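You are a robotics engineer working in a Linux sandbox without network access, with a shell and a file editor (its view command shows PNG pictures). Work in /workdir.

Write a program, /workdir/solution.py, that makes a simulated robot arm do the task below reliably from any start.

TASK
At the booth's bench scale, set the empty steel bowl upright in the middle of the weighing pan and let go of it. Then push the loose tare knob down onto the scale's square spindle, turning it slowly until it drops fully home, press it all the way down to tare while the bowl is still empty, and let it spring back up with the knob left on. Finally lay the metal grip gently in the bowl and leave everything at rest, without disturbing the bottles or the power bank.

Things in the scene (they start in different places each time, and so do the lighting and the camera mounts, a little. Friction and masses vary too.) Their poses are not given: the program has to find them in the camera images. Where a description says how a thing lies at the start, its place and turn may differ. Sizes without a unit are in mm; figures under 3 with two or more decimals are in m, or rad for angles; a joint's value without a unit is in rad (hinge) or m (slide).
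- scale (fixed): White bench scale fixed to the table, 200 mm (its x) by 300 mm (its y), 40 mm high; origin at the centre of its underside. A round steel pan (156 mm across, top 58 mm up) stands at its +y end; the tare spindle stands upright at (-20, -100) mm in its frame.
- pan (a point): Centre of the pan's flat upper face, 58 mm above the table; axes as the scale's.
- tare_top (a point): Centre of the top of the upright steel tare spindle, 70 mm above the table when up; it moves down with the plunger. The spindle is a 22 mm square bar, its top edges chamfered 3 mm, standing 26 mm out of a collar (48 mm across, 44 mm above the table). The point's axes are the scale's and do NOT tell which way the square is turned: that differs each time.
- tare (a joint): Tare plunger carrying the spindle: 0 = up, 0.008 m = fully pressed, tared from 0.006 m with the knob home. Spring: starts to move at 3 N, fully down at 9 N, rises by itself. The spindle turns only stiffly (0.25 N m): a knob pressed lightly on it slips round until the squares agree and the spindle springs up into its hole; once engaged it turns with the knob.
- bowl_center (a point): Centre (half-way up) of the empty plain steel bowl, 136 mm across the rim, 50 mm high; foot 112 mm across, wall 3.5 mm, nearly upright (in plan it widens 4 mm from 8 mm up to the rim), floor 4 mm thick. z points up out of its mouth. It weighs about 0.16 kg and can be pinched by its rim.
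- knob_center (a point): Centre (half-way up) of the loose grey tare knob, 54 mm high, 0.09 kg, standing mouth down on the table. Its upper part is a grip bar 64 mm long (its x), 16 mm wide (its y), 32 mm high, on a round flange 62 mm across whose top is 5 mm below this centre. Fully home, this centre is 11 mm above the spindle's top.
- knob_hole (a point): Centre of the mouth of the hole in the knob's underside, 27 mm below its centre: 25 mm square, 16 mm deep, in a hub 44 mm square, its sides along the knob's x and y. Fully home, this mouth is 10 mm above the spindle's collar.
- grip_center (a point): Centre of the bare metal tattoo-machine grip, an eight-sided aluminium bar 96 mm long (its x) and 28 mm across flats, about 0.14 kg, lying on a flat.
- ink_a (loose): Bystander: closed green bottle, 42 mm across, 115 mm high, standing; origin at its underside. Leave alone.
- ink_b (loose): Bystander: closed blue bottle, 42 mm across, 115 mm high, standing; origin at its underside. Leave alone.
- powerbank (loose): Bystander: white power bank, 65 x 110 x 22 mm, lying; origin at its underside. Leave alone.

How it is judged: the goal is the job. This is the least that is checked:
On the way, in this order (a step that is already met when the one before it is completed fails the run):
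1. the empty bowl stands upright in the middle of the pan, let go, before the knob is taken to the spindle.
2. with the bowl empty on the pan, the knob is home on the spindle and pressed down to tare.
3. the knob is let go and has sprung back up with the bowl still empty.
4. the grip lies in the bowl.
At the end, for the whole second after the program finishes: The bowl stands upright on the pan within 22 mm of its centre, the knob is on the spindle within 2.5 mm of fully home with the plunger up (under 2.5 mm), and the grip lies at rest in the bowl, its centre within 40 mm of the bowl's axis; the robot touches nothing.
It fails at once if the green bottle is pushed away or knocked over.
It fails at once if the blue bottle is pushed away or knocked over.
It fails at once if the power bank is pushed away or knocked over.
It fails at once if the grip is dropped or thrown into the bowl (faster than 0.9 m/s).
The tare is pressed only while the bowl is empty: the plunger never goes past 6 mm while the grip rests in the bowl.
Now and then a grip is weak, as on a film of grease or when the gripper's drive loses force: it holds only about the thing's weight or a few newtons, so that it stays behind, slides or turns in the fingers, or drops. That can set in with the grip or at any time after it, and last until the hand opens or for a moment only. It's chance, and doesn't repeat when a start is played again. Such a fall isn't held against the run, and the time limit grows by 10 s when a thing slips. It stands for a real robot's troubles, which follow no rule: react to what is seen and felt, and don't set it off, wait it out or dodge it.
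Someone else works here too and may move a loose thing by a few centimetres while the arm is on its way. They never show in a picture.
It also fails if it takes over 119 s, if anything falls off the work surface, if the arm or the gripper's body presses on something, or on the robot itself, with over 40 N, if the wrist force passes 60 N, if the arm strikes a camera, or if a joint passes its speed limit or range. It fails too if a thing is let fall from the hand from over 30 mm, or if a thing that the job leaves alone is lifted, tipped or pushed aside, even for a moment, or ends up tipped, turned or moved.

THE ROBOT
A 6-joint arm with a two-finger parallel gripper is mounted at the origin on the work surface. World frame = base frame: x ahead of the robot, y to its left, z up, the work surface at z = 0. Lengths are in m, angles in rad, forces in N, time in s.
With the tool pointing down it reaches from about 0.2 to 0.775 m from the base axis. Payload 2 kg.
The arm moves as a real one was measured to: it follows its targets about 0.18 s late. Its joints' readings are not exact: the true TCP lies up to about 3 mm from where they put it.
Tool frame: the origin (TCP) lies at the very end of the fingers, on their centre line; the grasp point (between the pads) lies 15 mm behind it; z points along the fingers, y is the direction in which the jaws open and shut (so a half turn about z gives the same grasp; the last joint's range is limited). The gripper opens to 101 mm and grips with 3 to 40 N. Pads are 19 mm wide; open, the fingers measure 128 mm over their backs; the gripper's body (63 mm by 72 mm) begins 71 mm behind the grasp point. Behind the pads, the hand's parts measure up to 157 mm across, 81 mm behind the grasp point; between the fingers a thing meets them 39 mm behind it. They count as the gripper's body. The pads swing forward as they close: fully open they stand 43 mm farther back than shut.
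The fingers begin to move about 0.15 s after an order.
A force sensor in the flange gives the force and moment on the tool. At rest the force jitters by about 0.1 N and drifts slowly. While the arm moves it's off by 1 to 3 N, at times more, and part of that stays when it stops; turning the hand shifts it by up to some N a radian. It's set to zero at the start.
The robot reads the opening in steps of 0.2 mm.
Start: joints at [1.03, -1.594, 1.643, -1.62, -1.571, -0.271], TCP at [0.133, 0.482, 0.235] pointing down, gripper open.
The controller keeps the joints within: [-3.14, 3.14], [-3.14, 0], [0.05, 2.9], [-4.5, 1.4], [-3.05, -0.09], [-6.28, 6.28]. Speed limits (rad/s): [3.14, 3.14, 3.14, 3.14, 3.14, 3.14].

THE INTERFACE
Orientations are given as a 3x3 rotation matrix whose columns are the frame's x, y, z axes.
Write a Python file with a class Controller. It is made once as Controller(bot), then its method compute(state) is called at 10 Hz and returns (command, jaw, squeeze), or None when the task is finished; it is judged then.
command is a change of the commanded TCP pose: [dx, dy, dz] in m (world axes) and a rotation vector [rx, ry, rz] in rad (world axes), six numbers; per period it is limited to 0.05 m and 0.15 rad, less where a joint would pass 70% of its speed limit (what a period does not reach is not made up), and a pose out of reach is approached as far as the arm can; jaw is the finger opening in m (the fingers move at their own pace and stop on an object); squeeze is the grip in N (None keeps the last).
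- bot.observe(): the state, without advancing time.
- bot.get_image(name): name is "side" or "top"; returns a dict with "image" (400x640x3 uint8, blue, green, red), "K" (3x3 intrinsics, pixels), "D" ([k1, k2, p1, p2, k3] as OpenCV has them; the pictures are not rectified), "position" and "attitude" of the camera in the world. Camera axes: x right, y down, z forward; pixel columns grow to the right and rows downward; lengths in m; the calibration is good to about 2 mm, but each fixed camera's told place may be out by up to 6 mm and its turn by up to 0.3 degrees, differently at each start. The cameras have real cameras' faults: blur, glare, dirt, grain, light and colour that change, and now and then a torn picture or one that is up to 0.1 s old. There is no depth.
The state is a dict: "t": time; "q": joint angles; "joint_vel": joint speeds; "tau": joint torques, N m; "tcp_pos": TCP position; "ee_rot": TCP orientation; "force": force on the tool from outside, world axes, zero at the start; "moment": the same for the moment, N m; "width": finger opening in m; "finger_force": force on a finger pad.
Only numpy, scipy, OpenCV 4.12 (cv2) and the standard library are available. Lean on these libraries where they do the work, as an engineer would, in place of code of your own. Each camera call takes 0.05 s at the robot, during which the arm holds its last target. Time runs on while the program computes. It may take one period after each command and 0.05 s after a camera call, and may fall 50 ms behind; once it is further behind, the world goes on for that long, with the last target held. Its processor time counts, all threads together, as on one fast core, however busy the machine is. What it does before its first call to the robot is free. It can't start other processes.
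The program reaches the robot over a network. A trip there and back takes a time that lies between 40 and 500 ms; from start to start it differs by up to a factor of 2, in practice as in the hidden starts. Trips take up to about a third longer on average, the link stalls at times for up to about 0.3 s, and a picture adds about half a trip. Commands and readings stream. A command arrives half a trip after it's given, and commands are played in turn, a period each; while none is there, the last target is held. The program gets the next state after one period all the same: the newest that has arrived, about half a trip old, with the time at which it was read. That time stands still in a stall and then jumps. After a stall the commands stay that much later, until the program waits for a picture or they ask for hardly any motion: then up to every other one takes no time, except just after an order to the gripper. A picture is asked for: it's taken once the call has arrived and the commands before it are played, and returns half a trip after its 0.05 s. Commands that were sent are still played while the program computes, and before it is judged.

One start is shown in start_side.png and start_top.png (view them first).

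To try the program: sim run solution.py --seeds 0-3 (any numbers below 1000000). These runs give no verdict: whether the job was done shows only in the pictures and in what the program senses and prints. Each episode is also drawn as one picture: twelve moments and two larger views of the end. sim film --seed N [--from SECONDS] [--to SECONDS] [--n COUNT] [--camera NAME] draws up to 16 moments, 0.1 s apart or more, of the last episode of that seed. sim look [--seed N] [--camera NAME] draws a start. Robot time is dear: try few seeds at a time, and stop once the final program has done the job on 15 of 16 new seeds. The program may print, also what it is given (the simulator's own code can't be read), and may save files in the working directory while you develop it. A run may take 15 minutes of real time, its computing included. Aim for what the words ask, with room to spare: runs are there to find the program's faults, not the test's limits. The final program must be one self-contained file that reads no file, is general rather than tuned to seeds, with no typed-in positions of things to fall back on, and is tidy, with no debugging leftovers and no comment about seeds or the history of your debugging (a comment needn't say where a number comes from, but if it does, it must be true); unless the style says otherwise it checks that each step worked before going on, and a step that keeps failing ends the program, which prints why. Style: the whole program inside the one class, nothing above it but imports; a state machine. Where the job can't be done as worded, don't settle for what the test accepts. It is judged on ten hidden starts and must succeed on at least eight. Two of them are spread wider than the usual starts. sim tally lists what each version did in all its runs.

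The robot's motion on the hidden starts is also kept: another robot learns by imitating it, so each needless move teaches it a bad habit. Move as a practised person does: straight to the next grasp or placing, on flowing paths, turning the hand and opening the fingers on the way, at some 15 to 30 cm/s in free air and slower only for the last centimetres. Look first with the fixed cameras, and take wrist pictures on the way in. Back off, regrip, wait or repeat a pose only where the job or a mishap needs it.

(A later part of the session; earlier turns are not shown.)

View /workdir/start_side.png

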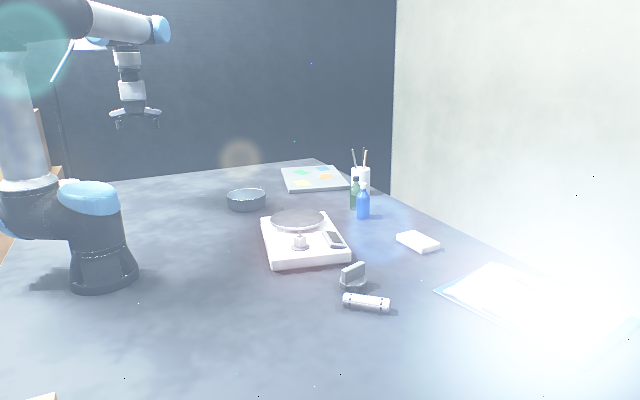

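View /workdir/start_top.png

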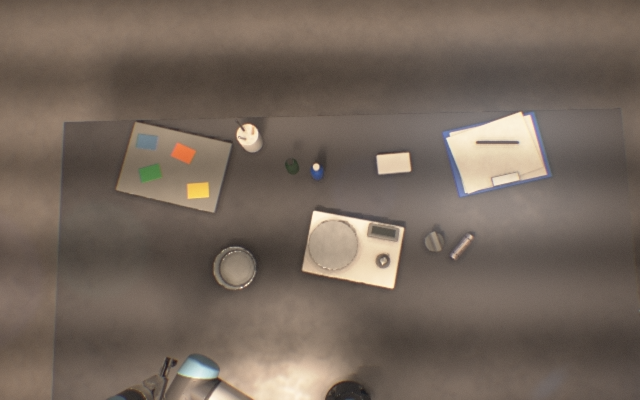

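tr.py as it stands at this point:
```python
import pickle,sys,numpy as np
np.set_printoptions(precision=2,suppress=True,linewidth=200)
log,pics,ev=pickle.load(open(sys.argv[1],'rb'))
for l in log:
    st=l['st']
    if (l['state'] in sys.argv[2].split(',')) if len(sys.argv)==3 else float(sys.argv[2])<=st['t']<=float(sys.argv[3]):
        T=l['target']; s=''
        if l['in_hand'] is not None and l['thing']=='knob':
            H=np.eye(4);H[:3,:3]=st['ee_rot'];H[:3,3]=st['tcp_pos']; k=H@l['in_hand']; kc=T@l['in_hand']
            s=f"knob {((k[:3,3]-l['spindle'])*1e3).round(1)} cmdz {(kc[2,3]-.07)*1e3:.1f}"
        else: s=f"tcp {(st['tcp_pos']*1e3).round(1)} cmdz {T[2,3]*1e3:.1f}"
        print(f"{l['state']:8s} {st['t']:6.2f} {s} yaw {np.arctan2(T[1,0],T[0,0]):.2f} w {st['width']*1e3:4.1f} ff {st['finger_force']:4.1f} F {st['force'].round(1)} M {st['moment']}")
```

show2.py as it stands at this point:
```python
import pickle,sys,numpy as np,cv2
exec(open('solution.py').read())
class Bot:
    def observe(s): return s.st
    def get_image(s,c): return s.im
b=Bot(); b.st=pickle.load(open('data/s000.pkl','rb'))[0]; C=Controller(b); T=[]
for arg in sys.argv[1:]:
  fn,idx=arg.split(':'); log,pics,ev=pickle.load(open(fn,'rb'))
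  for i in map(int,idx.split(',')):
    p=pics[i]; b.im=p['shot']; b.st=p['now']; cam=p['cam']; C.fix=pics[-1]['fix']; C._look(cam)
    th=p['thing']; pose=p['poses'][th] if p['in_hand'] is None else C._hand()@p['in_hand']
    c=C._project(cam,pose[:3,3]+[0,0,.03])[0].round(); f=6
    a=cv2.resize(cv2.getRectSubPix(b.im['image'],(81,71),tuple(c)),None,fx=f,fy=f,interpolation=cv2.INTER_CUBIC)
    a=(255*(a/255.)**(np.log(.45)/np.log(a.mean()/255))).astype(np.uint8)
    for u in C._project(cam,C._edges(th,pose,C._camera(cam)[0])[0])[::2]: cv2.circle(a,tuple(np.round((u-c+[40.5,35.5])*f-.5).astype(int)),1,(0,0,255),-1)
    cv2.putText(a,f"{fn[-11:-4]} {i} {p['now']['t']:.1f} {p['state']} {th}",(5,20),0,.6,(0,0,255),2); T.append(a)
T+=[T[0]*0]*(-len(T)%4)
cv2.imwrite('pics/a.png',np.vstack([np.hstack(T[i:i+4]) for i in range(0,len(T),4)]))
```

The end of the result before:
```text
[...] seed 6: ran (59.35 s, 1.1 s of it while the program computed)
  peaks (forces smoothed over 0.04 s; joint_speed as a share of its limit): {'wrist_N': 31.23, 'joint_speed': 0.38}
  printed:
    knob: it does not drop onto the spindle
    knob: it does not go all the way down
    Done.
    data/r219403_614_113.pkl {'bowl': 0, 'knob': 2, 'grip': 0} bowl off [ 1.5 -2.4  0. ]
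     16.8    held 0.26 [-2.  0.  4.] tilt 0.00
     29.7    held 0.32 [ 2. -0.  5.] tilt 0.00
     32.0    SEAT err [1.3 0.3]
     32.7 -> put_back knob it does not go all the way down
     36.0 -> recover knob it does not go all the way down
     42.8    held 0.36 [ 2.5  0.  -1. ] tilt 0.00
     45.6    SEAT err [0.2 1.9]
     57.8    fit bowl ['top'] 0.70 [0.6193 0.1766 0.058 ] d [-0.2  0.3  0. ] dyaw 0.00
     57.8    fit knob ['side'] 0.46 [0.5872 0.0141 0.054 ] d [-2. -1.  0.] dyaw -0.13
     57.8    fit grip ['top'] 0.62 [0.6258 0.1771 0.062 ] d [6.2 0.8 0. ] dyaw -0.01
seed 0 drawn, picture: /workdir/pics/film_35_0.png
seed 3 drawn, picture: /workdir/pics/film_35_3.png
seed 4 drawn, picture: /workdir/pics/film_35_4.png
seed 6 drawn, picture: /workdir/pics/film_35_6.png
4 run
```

```bash
cd /workdir; python3 tr.py data/r219403_614_113.pkl 16 34 | cut -c1-140; python3 -c "
import pickle
for f in ('r219403_614_113','r219357_575_081'):
  log,pics,ev=pickle.load(open('data/%s.pkl'%f,'rb')); print('\n'.join(ev[10:])); print([(i,p['state'],p['cam']) for i,p in enumerate(pics)])"; python3 show2.py data/r219403_614_113.pkl:7,8,12 data/r219357_575_081.pkl:8,4,5 data/r219351_568_044.pkl:7 data/r219356_498_126.pkl:7
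```

View /workdir/pics/a.png

```text
aim_knob  16.02 knob [-29.4 -97.3  25.9] cmdz 14.0 yaw 2.26 w 15.5 ff 17.0 F [-2.4 -0.6  0.5] M [-0.02  0.05 -0.05]
aim_knob  16.17 knob [-20.6 -68.4  25.9] cmdz 14.0 yaw 2.26 w 15.5 ff 17.0 F [-3.4 -0.7 -1.1] M [-0.01  0.06 -0.03]
seat      16.27 knob [-12.6 -48.4  25.8] cmdz 10.0 yaw 2.26 w 15.5 ff 17.0 F [-2.1 -0.9 -1.6] M [ 0.02  0.06 -0.02]
seat      17.01 knob [ 1.4 -1.6 14. ] cmdz 6.0 yaw 2.26 w 15.5 ff 17.0 F [-2.8 -1.2 -0.5] M [-0.04  0.08 -0.01]
seat      17.05 knob [ 1.4 -1.6 14. ] cmdz 2.0 yaw 2.26 w 15.5 ff 17.0 F [-2.9 -0.8 -0.5] M [-0.02  0.06 -0.03]
seat      17.05 knob [ 1.4 -1.6 14. ] cmdz -2.0 yaw 2.22 w 15.5 ff 17.0 F [-2.9 -0.8 -0.5] M [-0.02  0.06 -0.03]
seat      17.30 knob [ 1.2 -1.2 13.1] cmdz -3.8 yaw 2.17 w 15.5 ff 17.0 F [-3.4 -0.4 -0.3] M [-0.03  0.04 -0.02]
seat      17.40 knob [ 0.4 -0.5 11.2] cmdz -4.5 yaw 2.13 w 15.5 ff 17.0 F [-2.8  0.1 -0.4] M [-0.    0.06 -0.  ]
seat      17.49 knob [ 0.2 -0.2  9.3] cmdz -4.8 yaw 2.08 w 15.5 ff 17.0 F [-1.9 -0.1 -0.4] M [-0.02  0.04 -0.01]
seat      17.56 knob [ 0.1 -0.1  7.2] cmdz -4.9 yaw 2.04 w 15.5 ff 17.0 F [-2.7 -0.  -0.9] M [0.   0.08 0.  ]
seat      17.71 knob [-0.  -0.   1.7] cmdz -5.0 yaw 1.99 w 15.5 ff 17.0 F [-2.3  0.1 -1.3] M [-0.    0.08 -0.01]
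seat      17.79 knob [-0.1  0.  -1. ] cmdz -6.2 yaw 1.95 w 15.5 ff 17.0 F [-2.5 -0.2 -0.6] M [-0.01  0.06 -0.03]
seat      17.90 knob [ 0.1  0.1 -3. ] cmdz -7.9 yaw 1.90 w 15.5 ff 17.2 F [-1.2  0.6  2.8] M [ 0.47 -0.39  0.02]
seat      17.98 knob [ 0.3  0.2 -3.8] cmdz -8.2 yaw 1.86 w 15.5 ff 17.5 F [-1.3  1.6  2.1] M [ 0.52 -0.5   0.03]
seat      18.10 knob [ 0.4  0.2 -4.3] cmdz -9.1 yaw 1.81 w 15.5 ff 17.8 F [-0.  1.  2.] M [ 0.53 -0.7   0.02]
seat      18.20 knob [ 0.4  0.2 -4.5] cmdz -9.2 yaw 1.77 w 15.5 ff 18.1 F [-0.4  1.5  2.9] M [ 0.46 -0.66  0.02]
seat      18.31 knob [ 0.4  0.1 -5.1] cmdz -9.2 yaw 1.72 w 15.5 ff 17.6 F [-0.9  1.   3. ] M [ 0.35 -0.57 -0.  ]
seat      18.38 knob [ 0.5  0.1 -5.8] cmdz -10.0 yaw 1.68 w 15.5 ff 17.3 F [-1.3  0.7  1.8] M [ 0.24 -0.4  -0.01]
seat      18.51 knob [ 0.9  0.1 -7.3] cmdz -11.3 yaw 1.63 w 15.7 ff 17.5 F [-1.9  0.9  2.8] M [ 0.09 -0.03 -0.  ]
seat      18.61 knob [ 1.2  0.1 -8.1] cmdz -11.9 yaw 1.59 w 15.7 ff 17.5 F [-2.7  0.6  2.9] M [-0.    0.35  0.  ]
seat      18.69 knob [ 1.3  0.1 -8.6] cmdz -12.1 yaw 1.54 w 15.7 ff 17.4 F [-2.9  0.   3.6] M [-0.06  0.57  0.01]
seat      18.80 knob [ 1.4 -0.  -8.9] cmdz -11.8 yaw 1.50 w 15.7 ff 17.4 F [-4.   0.2  4.4] M [-0.11  0.82  0.  ]
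seat      18.87 knob [ 1.5 -0.1 -9.1] cmdz -11.9 yaw 1.45 w 15.7 ff 17.4 F [-4.7 -0.1  3.2] M [-0.1   0.94 -0.02]
seat      19.00 knob [  1.6  -0.2 -10.1] cmdz -12.4 yaw 1.45 w 15.7 ff 17.4 F [-5.3 -0.4  5. ] M [-0.13  1.23  0.02]
seat      19.09 knob [  1.7  -0.2 -10.9] cmdz -12.2 yaw 1.45 w 15.7 ff 17.3 F [-5.   0.3  5.3] M [-0.17  1.37  0.04]
seat      19.21 knob [  1.5  -0.  -11.5] cmdz -12.2 yaw 1.45 w 15.7 ff 17.3 F [-4.4 -0.   5.7] M [-0.2   1.11  0.04]
seat      19.29 knob [  1.2   0.2 -11.5] cmdz -11.9 yaw 1.45 w 15.7 ff 17.3 F [-3.8  0.1  6.1] M [-0.21  0.97  0.02]
seat      19.40 knob [  0.9   0.4 -11.5] cmdz -11.7 yaw 1.45 w 15.7 ff 17.3 F [-3.3 -0.5  6. ] M [-0.21  0.91  0.02]
seat      19.49 knob [  0.8   0.3 -11.7] cmdz -11.6 yaw 1.45 w 15.7 ff 17.3 F [-3.3 -0.4  6.1] M [-0.1   0.94 -0.  ]
seat      19.58 knob [  0.8   0.2 -11.8] cmdz -11.7 yaw 1.45 w 15.7 ff 17.3 F [-3.5 -0.3  6.1] M [ 0.04  1.04 -0.01]
seat      19.70 knob [  0.8   0.1 -11.9] cmdz -11.7 yaw 1.45 w 15.7 ff 17.4 F [-3.7  0.4  6.1] M [ 0.14  1.13 -0.01]
seat      19.79 knob [  0.8   0.  -11.8] cmdz -11.6 yaw 1.45 w 15.7 ff 17.2 F [-3.2  0.3  6.1] M [0.15 1.06 0.  ]
seat      19.91 knob [  0.8   0.1 -11.5] cmdz -11.5 yaw 1.45 w 15.7 ff 17.2 F [-2.5  0.5  6. ] M [0.09 0.83 0.01]
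seat      20.00 knob [  0.7   0.1 -11.4] cmdz -11.4 yaw 1.45 w 15.7 ff 17.1 F [-2.1  0.6  6.1] M [ 0.03  0.66 -0.  ]
seat      20.09 knob [  0.6   0.1 -11.3] cmdz -11.5 yaw 1.45 w 15.7 ff 17.0 F [-1.9  0.3  5.7] M [0.03 0.54 0.02]
seat      20.15 knob [  0.6   0.1 -11.3] cmdz -11.5 yaw 1.45 w 15.7 ff 16.9 F [-1.7  0.8  6. ] M [0.02 0.47 0.01]
seat      20.15 knob [  0.6   0.1 -11.3] cmdz -11.4 yaw 1.45 w 15.7 ff 16.9 F [-1.7  0.8  6. ] M [0.02 0.47 0.01]
seat      20.38 knob [  0.5   0.1 -11.2] cmdz -11.5 yaw 1.45 w 15.7 ff 16.9 F [-1.4  0.4  5.6] M [ 0.05  0.38 -0.01]
seat      20.49 knob [  0.5   0.1 -11.1] cmdz -11.4 yaw 1.45 w 15.7 ff 16.9 F [-1.4  0.6  6. ] M [ 0.04  0.33 -0.03]
seat      20.61 knob [  0.4   0.1 -11. ] cmdz -11.3 yaw 1.45 w 15.7 ff 16.9 F [-1.6  0.1  5.8] M [-0.02  0.21 -0.02]
seat      20.69 knob [  0.4   0.1 -11. ] cmdz -11.4 yaw 1.45 w 15.7 ff 16.9 F [-0.9  0.1  5.6] M [ 0.02  0.19 -0.02]
seat      20.81 knob [  0.3   0.1 -11. ] cmdz -11.4 yaw 1.45 w 15.7 ff 16.9 F [-0.9  0.2  5.8] M [ 0.04  0.16 -0.01]
seat      20.91 knob [  0.3   0.1 -11. ] cmdz -11.4 yaw 1.45 w 15.7 ff 16.9 F [-1.2  0.1  5.6] M [ 0.03  0.11 -0.02]
seat      21.00 knob [  0.3   0.1 -10.9] cmdz -11.5 yaw 1.45 w 15.7 ff 16.9 F [-1.1  0.2  5.6] M [ 0.01  0.08 -0.02]
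seat      21.07 knob [  0.2   0.1 -10.9] cmdz -11.6 yaw 1.45 w 15.7 ff 16.9 F [-0.6 -0.1  5.2] M [ 0.01  0.05 -0.02]
seat      21.20 knob [  0.2   0.1 -10.9] cmdz -11.7 yaw 1.45 w 15.7 ff 16.9 F [-0.5 -0.1  5.5] M [ 0.02  0.07 -0.02]
seat      21.30 knob [  0.2   0.2 -10.9] cmdz -11.7 yaw 1.45 w 15.7 ff 16.9 F [-0.5  0.1  5.4] M [-0.01  0.02 -0.  ]
seat      21.40 knob [  0.2   0.2 -10.9] cmdz -11.6 yaw 1.45 w 15.7 ff 16.9 F [-0.5  0.   5.6] M [ 0.    0.01 -0.02]
seat      21.48 knob [  0.2   0.2 -11. ] cmdz -11.6 yaw 1.45 w 15.7 ff 16.9 F [-0.7 -0.   5.5] M [ 0.    0.02 -0.02]
seat      21.60 knob [  0.2   0.2 -11.1] cmdz -11.6 yaw 1.45 w 15.7 ff 17.0 F [-0.5 -0.2  5.7] M [ 0.01  0.03 -0.01]
seat      21.70 knob [  0.2   0.2 -11.2] cmdz -11.5 yaw 1.45 w 15.7 ff 17.0 F [-0.8  0.1  5.8] M [-0.01  0.02 -0.02]
seat      21.80 knob [  0.2   0.2 -11.2] cmdz -11.5 yaw 1.45 w 15.7 ff 17.0 F [-0.5  0.1  5.7] M [ 0.01  0.02 -0.  ]
seat      21.89 knob [  0.2   0.2 -11.1] cmdz -11.6 yaw 1.45 w 15.7 ff 17.0 F [-0.5 -0.1  5.6] M [ 0.01  0.04 -0.02]
seat      22.01 knob [  0.2   0.2 -11.1] cmdz -11.6 yaw 1.45 w 15.7 ff 17.0 F [-0.5 -0.   5.6] M [ 0.03  0.02 -0.01]
seat      22.09 knob [  0.2   0.2 -11.1] cmdz -11.7 yaw 1.45 w 15.7 ff 17.0 F [-0.7 -0.1  5.5] M [ 0.02  0.03 -0.01]
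seat      22.20 knob [  0.2   0.2 -11.1] cmdz -11.6 yaw 1.45 w 15.7 ff 17.0 F [-0.5  0.3  5.8] M [ 0.01  0.02 -0.01]
seat      22.30 knob [  0.2   0.2 -11.1] cmdz -11.5 yaw 1.45 w 15.7 ff 17.0 F [-0.5  0.3  5.6] M [ 0.01  0.01 -0.01]
seat      22.39 knob [  0.2   0.2 -11.1] cmdz -11.7 yaw 1.45 w 15.7 ff 17.0 F [-0.8 -0.1  5.3] M [ 0.01  0.02 -0.01]
seat      22.50 knob [  0.2   0.2 -11.1] cmdz -11.9 yaw 1.45 w 15.7 ff 17.0 F [-0.7  0.1  5.4] M [ 0.03  0.03 -0.03]
seat      22.61 knob [  0.2   0.2 -11.2] cmdz -11.9 yaw 1.45 w 15.7 ff 17.0 F [-0.6  0.1  5.5] M [ 0.02  0.03 -0.02]
seat      22.71 knob [  0.1   0.2 -11.1] cmdz -11.8 yaw 1.45 w 15.7 ff 17.0 F [-0.6  0.3  5.6] M [ 0.02  0.04 -0.02]
seat      22.80 knob [  0.2   0.2 -11.1] cmdz -11.7 yaw 1.45 w 15.7 ff 17.0 F [-1.   0.5  5.5] M [ 0.03  0.04 -0.  ]
seat      22.91 knob [  0.2   0.2 -11.2] cmdz -11.8 yaw 1.45 w 15.7 ff 17.0 F [-0.8  0.2  5.4] M [ 0.02  0.04 -0.01]
seat      23.00 knob [  0.2   0.2 -11.3] cmdz -11.9 yaw 1.45 w 15.7 ff 17.0 F [-0.8  0.2  5.7] M [ 0.03  0.03 -0.03]
seat      23.11 knob [  0.2   0.2 -11.3] cmdz -11.7 yaw 1.45 w 15.7 ff 17.0 F [-0.7  0.   5.9] M [ 0.03  0.05 -0.03]
seat      23.20 knob [  0.2   0.2 -11.3] cmdz -11.6 yaw 1.45 w 15.7 ff 17.0 F [-1.1  0.1  5.7] M [ 0.02  0.04 -0.02]
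seat      23.29 knob [  0.2   0.2 -11.3] cmdz -11.7 yaw 1.45 w 15.7 ff 17.0 F [-0.7  0.1  5.5] M [ 0.01  0.05 -0.01]
seat      23.40 knob [  0.2   0.2 -11.3] cmdz -11.8 yaw 1.45 w 15.7 ff 17.0 F [-0.9 -0.2  5.6] M [ 0.02  0.06 -0.04]
seat      23.49 knob [  0.2   0.2 -11.3] cmdz -11.9 yaw 1.45 w 15.7 ff 17.0 F [-0.9 -0.   5.6] M [ 0.    0.03 -0.02]
seat      23.61 knob [  0.2   0.2 -11.3] cmdz -11.6 yaw 1.45 w 15.7 ff 17.0 F [-1.  -0.   6.1] M [ 0.03  0.04 -0.02]
seat      23.70 knob [  0.2   0.2 -11.2] cmdz -11.5 yaw 1.45 w 15.7 ff 17.0 F [-0.8  0.   5.6] M [ 0.01  0.04 -0.02]
seat      23.78 knob [  0.2   0.2 -11.2] cmdz -11.6 yaw 1.45 w 15.7 ff 17.0 F [-0.7 -0.1  5.9] M [ 0.01  0.03 -0.04]
seat      23.91 knob [  0.2   0.2 -11.3] cmdz -11.6 yaw 1.45 w 15.7 ff 17.0 F [-0.8  0.1  5.6] M [ 0.01  0.05 -0.02]
seat      23.97 knob [  0.2   0.2 -11.3] cmdz -11.8 yaw 1.45 w 15.7 ff 17.0 F [-0.8 -0.3  5.6] M [ 0.01  0.03 -0.02]
seat      24.09 knob [  0.2   0.2 -11.2] cmdz -11.9 yaw 1.45 w 15.7 ff 17.0 F [-0.7 -0.5  5.3] M [ 0.02  0.03 -0.03]
seat      24.20 knob [  0.2   0.2 -11.1] cmdz -12.0 yaw 1.45 w 15.7 ff 17.0 F [-0.5 -0.1  5.3] M [ 0.02  0.03 -0.03]
seat      24.28 knob [  0.2   0.2 -11.1] cmdz -12.0 yaw 1.45 w 15.7 ff 17.0 F [-0.5 -0.4  5.4] M [ 0.    0.02 -0.01]
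seat      24.40 knob [  0.2   0.2 -11.1] cmdz -11.9 yaw 1.45 w 15.7 ff 17.0 F [-0.3 -0.1  5.5] M [ 0.    0.03 -0.03]
seat      24.50 knob [  0.2   0.2 -11.2] cmdz -11.9 yaw 1.45 w 15.7 ff 17.0 F [-0.8 -0.4  5.5] M [ 0.    0.04 -0.04]
seat      24.60 knob [  0.2   0.2 -11.3] cmdz -12.0 yaw 1.45 w 15.7 ff 17.0 F [-0.8 -0.3  5.4] M [ 0.01  0.04 -0.02]
seat      24.66 knob [  0.2   0.2 -11.4] cmdz -12.1 yaw 1.45 w 15.7 ff 17.0 F [-0.6 -0.2  5.5] M [ 0.02  0.05 -0.06]
seat      24.81 knob [  0.2   0.2 -11.4] cmdz -12.0 yaw 1.45 w 15.7 ff 17.0 F [-0.9 -0.1  5.8] M [ 0.02  0.06 -0.01]
seat      24.87 knob [  0.2   0.2 -11.4] cmdz -12.0 yaw 1.45 w 15.7 ff 17.0 F [-0.6 -0.6  5.4] M [ 0.01  0.06 -0.03]
seat      24.99 knob [  0.2   0.2 -11.4] cmdz -12.1 yaw 1.45 w 15.7 ff 17.0 F [-0.6 -0.5  5.5] M [ 0.01  0.05 -0.03]
seat      25.08 knob [  0.2   0.2 -11.5] cmdz -12.1 yaw 1.45 w 15.7 ff 17.0 F [-0.7 -0.3  5.7] M [ 0.02  0.07 -0.03]
seat      25.17 knob [  0.2   0.2 -11.5] cmdz -11.9 yaw 1.45 w 15.7 ff 17.0 F [-0.6  0.1  5.8] M [ 0.01  0.07 -0.02]
seat      25.29 knob [  0.2   0.2 -11.5] cmdz -11.9 yaw 1.45 w 15.7 ff 17.0 F [-0.9  0.   5.8] M [ 0.03  0.05 -0.03]
seat      25.40 knob [  0.2   0.2 -11.5] cmdz -11.8 yaw 1.45 w 15.7 ff 17.0 F [-0.8  0.1  5.9] M [ 0.02  0.05 -0.02]
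seat      25.50 knob [  0.2   0.2 -11.6] cmdz -11.7 yaw 1.45 w 15.7 ff 17.0 F [-0.9 -0.1  6.1] M [ 0.    0.06 -0.01]
seat      25.59 knob [  0.2   0.2 -11.6] cmdz -11.6 yaw 1.45 w 15.7 ff 17.0 F [-0.9 -0.3  5.9] M [ 0.02  0.06 -0.02]
seat      25.71 knob [  0.2   0.2 -11.5] cmdz -11.8 yaw 1.45 w 15.7 ff 17.0 F [-0.6 -0.3  5.5] M [-0.    0.06 -0.01]
seat      25.79 knob [  0.2   0.2 -11.4] cmdz -11.7 yaw 1.45 w 15.7 ff 17.0 F [-0.5 -0.1  6.1] M [ 0.02  0.06 -0.02]
seat      25.89 knob [  0.2   0.2 -11.3] cmdz -11.6 yaw 1.45 w 15.7 ff 17.0 F [-0.6  0.1  5.7] M [ 0.02  0.03 -0.03]
seat      26.01 knob [  0.2   0.2 -11.2] cmdz -11.7 yaw 1.45 w 15.7 ff 17.0 F [-0.8  0.1  5.5] M [ 0.03  0.03 -0.02]
seat      26.01 knob [  0.2   0.2 -11.2] cmdz -11.8 yaw 1.45 w 15.7 ff 17.0 F [-0.8  0.1  5.5] M [ 0.03  0.03 -0.02]
seat      26.18 knob [  0.2   0.2 -11.2] cmdz -12.0 yaw 1.45 w 15.7 ff 17.0 F [-0.6 -0.1  5.2] M [ 0.04  0.04 -0.04]
seat      26.27 knob [  0.2   0.2 -11.2] cmdz -12.0 yaw 1.45 w 15.7 ff 17.0 F [-0.5 -0.3  5.6] M [ 0.01  0.04 -0.04]
seat      26.40 knob [  0.2   0.2 -11.2] cmdz -11.9 yaw 1.45 w 15.7 ff 17.0 F [-0.5 -0.2  5.4] M [ 0.01  0.04 -0.03]
seat      26.49 knob [  0.2   0.2 -11.2] cmdz -11.9 yaw 1.45 w 15.7 ff 17.0 F [-0.7 -0.1  5.6] M [-0.01  0.04 -0.03]
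seat      26.59 knob [  0.2   0.2 -11.2] cmdz -11.8 yaw 1.45 w 15.7 ff 17.0 F [-0.7 -0.1  5.5] M [ 0.03  0.03 -0.  ]
seat      26.69 knob [  0.2   0.2 -11.3] cmdz -11.9 yaw 1.45 w 15.7 ff 17.0 F [-0.4  0.1  5.6] M [ 0.02  0.04 -0.02]
seat      26.79 knob [  0.2   0.2 -11.4] cmdz -11.7 yaw 1.45 w 15.7 ff 17.0 F [-0.8  0.2  6.2] M [-0.01  0.04 -0.03]
seat      26.90 knob [  0.2   0.2 -11.4] cmdz -11.5 yaw 1.45 w 15.7 ff 17.0 F [-0.9  0.   5.9] M [ 0.02  0.06 -0.01]
seat      27.00 knob [  0.2   0.2 -11.4] cmdz -11.8 yaw 1.45 w 15.7 ff 17.0 F [-0.7  0.   5.4] M [ 0.02  0.05 -0.01]
seat      27.10 knob [  0.2   0.2 -11.4] cmdz -11.9 yaw 1.45 w 15.7 ff 17.0 F [-0.8  0.1  5.8] M [ 0.    0.05 -0.02]
seat      27.20 knob [  0.2   0.2 -11.4] cmdz -11.8 yaw 1.45 w 15.7 ff 17.0 F [-0.8 -0.3  5.7] M [ 0.02  0.05 -0.02]
seat      27.29 knob [  0.2   0.2 -11.3] cmdz -11.7 yaw 1.45 w 15.7 ff 17.0 F [-0.7 -0.2  5.8] M [ 0.03  0.04 -0.02]
seat      27.41 knob [  0.2   0.2 -11.2] cmdz -11.5 yaw 1.45 w 15.7 ff 17.0 F [-0.8 -0.2  5.8] M [ 0.    0.05 -0.03]
seat      27.50 knob [  0.2   0.2 -11.2] cmdz -11.6 yaw 1.45 w 15.7 ff 17.0 F [-0.5 -0.1  5.5] M [ 0.02  0.04 -0.03]
seat      27.60 knob [  0.2   0.2 -11.3] cmdz -11.7 yaw 1.45 w 15.7 ff 17.0 F [-0.6  0.1  5.8] M [ 0.    0.02 -0.01]
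seat      27.66 knob [  0.2   0.2 -11.3] cmdz -11.6 yaw 1.45 w 15.7 ff 17.0 F [-0.4 -0.   5.9] M [ 0.01  0.04 -0.01]
seat      27.81 knob [  0.2   0.2 -11.3] cmdz -11.5 yaw 1.45 w 15.7 ff 17.0 F [-0.7 -0.3  5.7] M [ 0.01  0.03 -0.03]
aim_knob  27.91 knob [  0.2   0.2 -11.2] cmdz -8.0 yaw 1.45 w 15.7 ff 17.0 F [-0.6 -0.   5.8] M [ 0.02  0.03 -0.02]
aim_knob  28.01 knob [  0.2   0.2 -11.1] cmdz 2.3 yaw 1.46 w 15.7 ff 17.0 F [-0.7  0.3  5.6] M [ 0.02  0.03 -0.03]
aim_knob  28.09 knob [  0.2   0.2 -11.2] cmdz 15.4 yaw 1.49 w 15.7 ff 17.0 F [-0.8  0.1  5.9] M [ 0.02  0.02 -0.01]
aim_knob  28.20 knob [  0.2   0.2 -11.2] cmdz 23.5 yaw 1.57 w 15.7 ff 17.0 F [-0.7 -0.   5.7] M [-0.    0.03 -0.03]
aim_knob  28.29 knob [  0.2   0.2 -11.1] cmdz 26.0 yaw 1.68 w 15.7 ff 17.0 F [-0.6 -0.1  5.6] M [ 0.    0.01 -0.02]
aim_knob  28.40 knob [ 0.1  0.2 -9.9] cmdz 26.0 yaw 1.81 w 15.7 ff 16.6 F [-0.   0.1  3.8] M [-0.   -0.11 -0.  ]
aim_knob  28.51 knob [-0.2  0.2 -4.7] cmdz 26.0 yaw 1.93 w 15.7 ff 15.3 F [-0.2  0.6 -1.5] M [ 0.03  0.02 -0.  ]
aim_knob  28.61 knob [-0.3  0.2  4.4] cmdz 26.0 yaw 2.05 w 15.7 ff 15.3 F [-0.6 -0.3 -1.7] M [-0.02  0.   -0.02]
aim_knob  28.70 knob [-0.1  0.2 13.6] cmdz 25.1 yaw 2.16 w 15.7 ff 15.3 F [-1.3  0.4 -2. ] M [ 0.    0.05 -0.04]
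aim_knob  28.80 knob [-0.   0.1 20.7] cmdz 22.4 yaw 2.23 w 15.7 ff 15.3 F [-0.8  0.3 -1. ] M [ 0.01  0.03 -0.03]
aim_knob  28.91 knob [-0.1  0.1 24.2] cmdz 17.4 yaw 2.26 w 15.7 ff 15.3 F [-1.8  1.  -1.7] M [ 0.02  0.06 -0.03]
aim_knob  28.98 knob [-0.1  0.1 25.1] cmdz 14.0 yaw 2.26 w 15.7 ff 15.3 F [-1.6  0.6 -1.6] M [ 0.02  0.05 -0.02]
aim_knob  29.09 knob [-0.1  0.  25.7] cmdz 14.0 yaw 2.26 w 15.7 ff 15.3 F [-2.3  0.6 -1.7] M [ 0.    0.05 -0.02]
seat      29.18 knob [-1.   1.9 25.6] cmdz 10.0 yaw 2.26 w 15.7 ff 15.3 F [-1.9 -0.2 -1.4] M [-0.01  0.05 -0.02]
seat      29.87 knob [-1.4  1.6 14. ] cmdz 6.0 yaw 2.26 w 15.7 ff 15.3 F [-2.7 -0.3 -0.2] M [-0.03  0.04 -0.  ]
seat      29.99 knob [-1.4  1.6 13.9] cmdz 2.0 yaw 2.26 w 15.7 ff 15.3 F [-2.7 -0.1 -0.2] M [-0.01  0.04  0.01]
seat      30.09 knob [-1.4  1.6 13.9] cmdz -2.0 yaw 2.22 w 15.7 ff 15.3 F [-2.5 -0.3 -0.1] M [0.02 0.06 0.01]
seat      30.18 knob [-1.   1.2 13. ] cmdz -3.8 yaw 2.17 w 15.7 ff 15.3 F [-3.1  0.2 -0.4] M [0.01 0.05 0.  ]
seat      30.28 knob [-0.4  0.5 10.3] cmdz -4.5 yaw 2.13 w 15.7 ff 15.3 F [-2.3 -0.4  0.1] M [-0.05  0.05 -0.03]
seat      30.38 knob [-0.2  0.2  7.2] cmdz -4.8 yaw 2.08 w 15.7 ff 15.3 F [-3.4 -1.3 -0.5] M [-0.04  0.06 -0.03]
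seat      30.48 knob [-0.1  0.1  3.3] cmdz -4.9 yaw 2.04 w 15.7 ff 15.3 F [-2.7 -0.  -0.1] M [0.01 0.03 0.02]
seat      30.57 knob [-0.1  0.   0. ] cmdz -5.5 yaw 1.99 w 15.7 ff 15.3 F [-2.9 -0.3 -0.4] M [-0.01  0.05 -0.02]
seat      30.68 knob [-0.1  0.  -2.6] cmdz -7.4 yaw 1.95 w 15.7 ff 15.3 F [-2.7  0.4 -0.6] M [-0.02  0.05 -0.02]
seat      30.78 knob [-0.1  0.  -4. ] cmdz -9.0 yaw 1.95 w 15.7 ff 15.3 F [-2.1  0.1 -0.9] M [0.   0.04 0.  ]
seat      30.84 knob [-0.1  0.  -4.4] cmdz -9.8 yaw 1.95 w 15.7 ff 15.3 F [-1.9  0.3 -0.9] M [-0.01  0.05 -0.  ]
seat      30.99 knob [-0.1  0.  -5. ] cmdz -10.6 yaw 1.95 w 15.7 ff 15.3 F [-2.5  0.5 -0.3] M [0.   0.03 0.01]
seat      31.08 knob [-0.   0.  -5.7] cmdz -11.3 yaw 1.95 w 15.7 ff 15.3 F [-2.8  0.5  0.1] M [ 0.05  0.07 -0.01]
seat      31.14 knob [ 0.1  0.1 -6.3] cmdz -11.9 yaw 1.95 w 15.7 ff 16.3 F [-2.   0.2  1.1] M [ 0.21 -0.12  0.  ]
seat      31.28 knob [ 0.2  0.1 -7.8] cmdz -12.7 yaw 1.95 w 15.7 ff 16.9 F [-1.8  1.   3.2] M [ 0.3  -0.22 -0.02]
seat      31.36 knob [ 0.3  0.1 -8.6] cmdz -12.8 yaw 1.90 w 15.7 ff 17.2 F [-1.7  1.3  3.1] M [ 0.34 -0.27  0.01]
seat      31.49 knob [ 0.4  0.1 -9.7] cmdz -13.3 yaw 1.86 w 15.7 ff 17.5 F [-1.8  1.5  3.6] M [ 0.38 -0.28 -0.01]
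seat      31.58 knob [  0.4   0.2 -10.4] cmdz -13.5 yaw 1.86 w 15.7 ff 17.7 F [-2.1  0.8  4. ] M [ 0.37 -0.27 -0.  ]
seat      31.68 knob [  0.5   0.3 -11. ] cmdz -13.8 yaw 1.86 w 15.7 ff 17.9 F [-1.7  1.2  4. ] M [ 0.34 -0.16 -0.01]
seat      31.77 knob [  0.7   0.4 -11.7] cmdz -14.1 yaw 1.86 w 15.7 ff 18.2 F [-2.6  0.7  4.6] M [ 0.29 -0.   -0.01]
seat      31.88 knob [  1.    0.4 -12.1] cmdz -13.8 yaw 1.86 w 15.7 ff 18.1 F [-3.2  1.3  5.8] M [0.2  0.26 0.05]
tare      31.99 knob [  1.3   0.3 -12.6] cmdz -15.8 yaw 1.86 w 15.7 ff 17.4 F [-3.4  0.6  5.8] M [0.05 0.51 0.05]
tare      32.08 knob [  1.3   0.3 -12.8] cmdz -17.8 yaw 1.86 w 15.7 ff 17.3 F [-3.3  0.2  7. ] M [-0.05  0.54  0.01]
tare      32.18 knob [  1.3   0.4 -13.1] cmdz -19.8 yaw 1.86 w 15.7 ff 17.3 F [-3.5 -0.1  6.8] M [-0.18  0.48  0.05]
tare      32.28 knob [  1.3   0.5 -13.4] cmdz -21.8 yaw 1.86 w 15.7 ff 17.3 F [-3.4 -0.7  6.7] M [-0.23  0.47  0.01]
tare      32.38 knob [  1.3   0.6 -13.5] cmdz -22.8 yaw 1.86 w 15.7 ff 17.3 F [-4.  -0.5  7.4] M [-0.25  0.55  0.04]
tare      32.49 knob [  1.3   0.6 -14.6] cmdz -23.2 yaw 1.86 w 15.7 ff 17.3 F [-3.3 -0.2  8.2] M [-0.26  0.6   0.05]
tare      32.59 knob [  1.5   0.5 -15.7] cmdz -23.2 yaw 1.86 w 15.8 ff 19.9 F [-7.9 -0.1 22.9] M [-0.21  2.15  0.05]
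put_back  32.67 knob [  2.    0.3 -16.3] cmdz -23.2 yaw 1.86 w 16.2 ff 20.6 F [-9.5 -1.5 33. ] M [-0.58  2.91  0.04]
put_back  32.77 knob [  1.8   0.2 -18.5] cmdz -23.2 yaw 1.86 w 17.4 ff 26.7 F [ 1.1 -3.9  1.8] M [-1.45 -0.96  0.25]
put_back  32.88 knob [  1.6   0.1 -21.3] cmdz -23.2 yaw 1.86 w 17.4 ff 25.8 F [ 1.4 -3.2  2.3] M [-1.53 -1.09  0.27]
put_back  32.97 knob [  1.6   0.1 -22. ] cmdz -23.2 yaw 1.86 w 17.4 ff 25.7 F [ 1.4 -3.7  3.2] M [-1.52 -1.02  0.26]
put_back  33.09 knob [  1.6   0.1 -22.5] cmdz -19.8 yaw 1.86 w 17.4 ff 25.8 F [ 1.2 -3.7  3.3] M [-1.5  -0.95  0.25]
put_back  33.19 knob [  1.6   0.1 -22.6] cmdz -9.6 yaw 1.86 w 17.4 ff 25.8 F [ 0.7 -3.5  3.3] M [-1.49 -0.9   0.26]
put_back  33.27 knob [  1.6   0.1 -22.6] cmdz 7.3 yaw 1.86 w 17.4 ff 25.8 F [ 0.8 -3.6  3.3] M [-1.5  -0.89  0.25]
put_back  33.37 knob [  1.6   0.1 -22.6] cmdz 30.0 yaw 1.85 w 17.4 ff 25.8 F [ 0.9 -3.8  3.4] M [-1.51 -0.9   0.26]
put_back  33.47 knob [  1.5   0.1 -22.5] cmdz 47.1 yaw 1.83 w 17.4 ff 25.8 F [ 1.1 -3.9  3.2] M [-1.51 -0.98  0.26]
put_back  33.58 knob [  1.5   0.1 -20.1] cmdz 56.7 yaw 1.80 w 17.4 ff 25.0 F [ 2.4 -4.3 -1.6] M [-1.57 -1.46  0.24]
put_back  33.68 knob [  1.3   0.1 -13.6] cmdz 59.0 yaw 1.75 w 17.4 ff 23.0 F [ 3.1 -4.5 -6.2] M [-1.73 -2.1   0.17]
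put_back  33.79 knob [0.8 0.4 0.5] cmdz 59.0 yaw 1.70 w 15.3 ff 31.4 F [-1.8  1.1 -1.5] M [ 0.03  0.05 -0.03]
put_back  33.89 knob [ 0.4 -1.6 18.7] cmdz 59.0 yaw 1.65 w 15.3 ff 31.4 F [-0.6  1.1  0. ] M [0.08 0.01 0.  ]
put_back  33.98 knob [-1.1 -7.4 34.9] cmdz 59.0 yaw 1.60 w 15.3 ff 31.4 F [-2.2  2.8  0.1] M [0.15 0.01 0.  ]
  0.7    fit grip ['top', 'side'] 0.47 [ 0.5534 -0.2399  0.    ] d [0. 0. 0.] dyaw -0.00
  0.7    fit grip ('side',) 0.40 [ 0.5552 -0.2361  0.    ] d [1.7 3.8 0. ] dyaw -0.06
  0.7 -> reach bowl 
  3.2    slide cap top 0.92 [-1.2  1.6]
  3.2    spindle [0.5888 0.0128 0.07  ] d [ 0.9 -1.5  0. ]
  3.2    fit bowl ('top',) 0.39 [0.4392 0.4777 0.    ] d [-0.8  0.2  0. ] dyaw -0.00
  3.2 -> grasp bowl 
  4.9 -> aim_bowl bowl 
  7.6    slide cap top 0.81 [-0.3  0.7]
  7.6    spindle [0.5899 0.0124 0.07  ] d [ 1.1 -0.4  0. ]
  7.6    fit bowl ['top'] 0.50 [0.6148 0.1735 0.0762] d [ 173.8 -303.7   76.2] dyaw -0.00
  7.6 -> set_bowl bowl 
  8.9    slide cap top 0.82 [ 1.1 -0.2]
  8.9    spindle [0.5898 0.0146 0.07  ] d [-0.1  2.2  0. ]
  8.9    fit bowl ['top'] 0.48 [0.6197 0.176  0.058 ] d [ 1.2 -2.3  0. ] dyaw -0.00
  8.9 -> reach knob 
 12.1    fit knob ('side',) 0.68 [ 0.4922 -0.2981  0.    ] d [-1.2 -0.3  0. ] dyaw 0.04
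 12.1 -> grasp knob 
 13.9    slide cap top 0.84 [ 0.6 -0.3]
 13.9    spindle [0.5895 0.0152 0.07  ] d [-0.4  0.6  0. ]
 13.9    fit bowl ['top'] 0.75 [0.6197 0.1764 0.058 ] d [0.2 0.  0. ] dyaw 0.00
 13.9 -> aim_knob knob 
 16.8    slide hand side 0.57 [ 0.2 -1.4]
 16.8    spindle [0.5892 0.0152 0.07  ] d [-0.2  0.   0. ]
 16.8    held 0.26 [-2.  0.  4.] tilt 0.00
 16.8 -> seat knob 
 27.9 -> aim_knob knob 
 29.7    slide hand side 0.59 [-0.2 -0.6]
 29.7    spindle [0.5893 0.0151 0.07  ] d [ 0.1 -0.1  0. ]
 29.7    held 0.32 [ 2. -0.  5.] tilt 0.00
 29.7 -> seat knob 
 32.0    SEAT err [1.3 0.3]
 32.0 -> tare knob 
 32.7 -> put_back knob it does not go all the way down
 36.0 -> recover knob it does not go all the way down
 37.3    fit knob ('side',) 0.68 [ 0.4918 -0.2928  0.    ] d [-1.   3.7  0. ] dyaw 0.03
 37.3 -> reach knob 
 38.2    fit knob ('side',) 0.68 [ 0.4923 -0.293   0.    ] d [-0.5  3.5  0. ] dyaw 0.01
 38.2 -> grasp knob 
 39.9    slide cap top 0.82 [-0.2 -0.2]
 39.9    spindle [0.5892 0.015  0.07  ] d [-0.1 -0.1  0. ]
 39.9    fit bowl ['top'] 0.74 [0.6196 0.1763 0.058 ] d [0. 0. 0.] dyaw -0.00
 39.9 -> aim_knob knob 
 42.8    slide hand side 0.58 [ 0.  -0.5]
 42.8    spindle [0.5892 0.015  0.07  ] d [-0. -0.  0.]
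 42.8    held 0.36 [ 2.5  0.  -1. ] tilt 0.00
 42.8 -> seat knob 
 45.6    SEAT err [0.2 1.9]
 45.6 -> tare knob 
 47.8 -> reach grip 
 50.4    fit grip ('side',) 0.49 [ 0.5558 -0.236   0.    ] d [1.5 2.3 0. ] dyaw -0.02
 50.4 -> grasp grip 
 52.0    slide cap top 0.91 [ 0.2 -0.1]
 52.0    spindle [0.5892 0.015  0.07  ] d [-0.1  0.1  0. ]
 52.0    fit bowl ['top'] 0.76 [0.6195 0.1763 0.058 ] d [0. 0. 0.] dyaw 0.00
 52.0 -> lay_grip grip 
 55.4 -> inspect grip 
 57.8    fit bowl ['top'] 0.70 [0.6193 0.1766 0.058 ] d [-0.2  0.3  0. ] dyaw 0.00
 57.8    fit knob ['side'] 0.46 [0.5872 0.0141 0.054 ] d [-2. -1.  0.] dyaw -0.13
 57.8    fit grip ['top'] 0.62 [0.6258 0.1771 0.062 ] d [6.2 0.8 0. ] dyaw -0.01
 57.8 -> None grip 
[(0, 'survey', 'top'), (1, 'survey', 'side'), (2, 'reach', 'top'), (3, 'aim_bowl', 'top'), (4, 'set_bowl', 'top'), (5, 'reach', 'side'), (6, 'grasp', 'top'), (7, 'aim_knob', 'side'), (8, 'aim_knob', 'side'), (9, 'recover', 'side'), (10, 'reach', 'side'), (11, 'grasp', 'top'), (12, 'aim_knob', 'side'), (13, 'reach', 'side'), (14, 'grasp', 'top'), (15, 'inspect', 'top'), (16, 'inspect', 'side')]
  0.7    fit grip ['top', 'side'] 0.53 [ 0.3335 -0.2778  0.    ] d [0. 0. 0.] dyaw -0.00
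  0.7    fit grip ('side',) 0.54 [ 0.3342 -0.277   0.    ] d [0.7 0.7 0. ] dyaw 0.03
  0.7 -> reach bowl 
  3.4    slide cap top 1.08 [-1.6  0.7]
  3.4    spindle [ 0.5586 -0.022   0.07  ] d [-0.1 -2.6  0. ]
  3.4    fit bowl ('top',) 0.29 [0.4086 0.4494 0.    ] d [-12.8  22.    0. ] dyaw -0.00
  3.8    fit bowl ('top', 'side') 0.44 [0.4086 0.4481 0.    ] d [-12.7  20.8   0. ] dyaw -0.00
  3.8 -> grasp bowl 
  5.6 -> aim_bowl bowl 
  8.3    slide cap top 0.79 [0.3 0.8]
  8.3    spindle [ 0.56   -0.0211  0.07  ] d [1.5 0.9 0. ]
  8.3    fit bowl ['top'] 0.47 [0.5764 0.1474 0.0761] d [ 166.5 -301.6   76.1] dyaw -0.00
  8.3 -> set_bowl bowl 
  9.6    slide cap top 0.77 [0.8 0. ]
  9.6    spindle [ 0.5602 -0.0195  0.07  ] d [0.2 1.6 0. ]
  9.6    fit bowl ['top'] 0.51 [0.5683 0.1423 0.058 ] d [-5.8 -3.8  0. ] dyaw -0.00
  9.6 -> reach knob 
 12.8    fit knob ('side',) 0.89 [ 0.6278 -0.2571  0.    ] d [1.5 1.5 0. ] dyaw 0.01
 12.8 -> grasp knob 
 14.5    slide cap top 0.75 [ 0.8 -0.3]
 14.5    spindle [ 0.5599 -0.0186  0.07  ] d [-0.3  0.9  0. ]
 14.5    fit bowl ['top'] 0.76 [0.5671 0.1435 0.058 ] d [-1.   0.5  0. ] dyaw -0.00
 14.5 -> aim_knob knob 
 16.8    slide hand side 0.41 [ 0.3 -0.3]
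 16.8    spindle [ 0.5596 -0.0186  0.07  ] d [-0.3  0.1  0. ]
 16.8    held 0.57 [-3.  0.  2.] tilt -0.00
 16.8 -> seat knob 
 21.9    SEAT err [3.4 1.5]
 21.9 -> tare knob 
 27.2 -> reach grip 
 29.9    fit grip ('side',) 0.51 [ 0.3348 -0.2765  0.    ] d [-0.5 -1.   0. ] dyaw 0.03
 29.9 -> grasp grip 
 31.6    slide cap top 1.03 [-0.3  0.2]
 31.6    spindle [ 0.5596 -0.0187  0.07  ] d [-0.  -0.2  0. ]
 31.6    fit bowl ['top'] 0.76 [0.5667 0.1434 0.058 ] d [0. 0. 0.] dyaw -0.00
 31.6 -> lay_grip grip 
 35.1 -> inspect grip 
 37.5    fit bowl ['top'] 0.79 [0.567  0.1434 0.058 ] d [0.2 0.  0. ] dyaw -0.00
 37.5    fit knob ['side'] 0.52 [ 0.5604 -0.0172  0.054 ] d [0.8 1.5 0. ] dyaw 0.00
 37.5    fit grip ['top'] 0.53 [0.569  0.1347 0.062 ] d [ 2.2 -8.8  0. ] dyaw -0.01
 37.5 -> None grip 
[(0, 'survey', 'top'), (1, 'survey', 'side'), (2, 'reach', 'top'), (3, 'reach', 'side'), (4, 'aim_bowl', 'top'), (5, 'set_bowl', 'top'), (6, 'reach', 'side'), (7, 'grasp', 'top'), (8, 'aim_knob', 'side'), (9, 'reach', 'side'), (10, 'grasp', 'top'), (11, 'inspect', 'top'), (12, 'inspect', 'side')]
```

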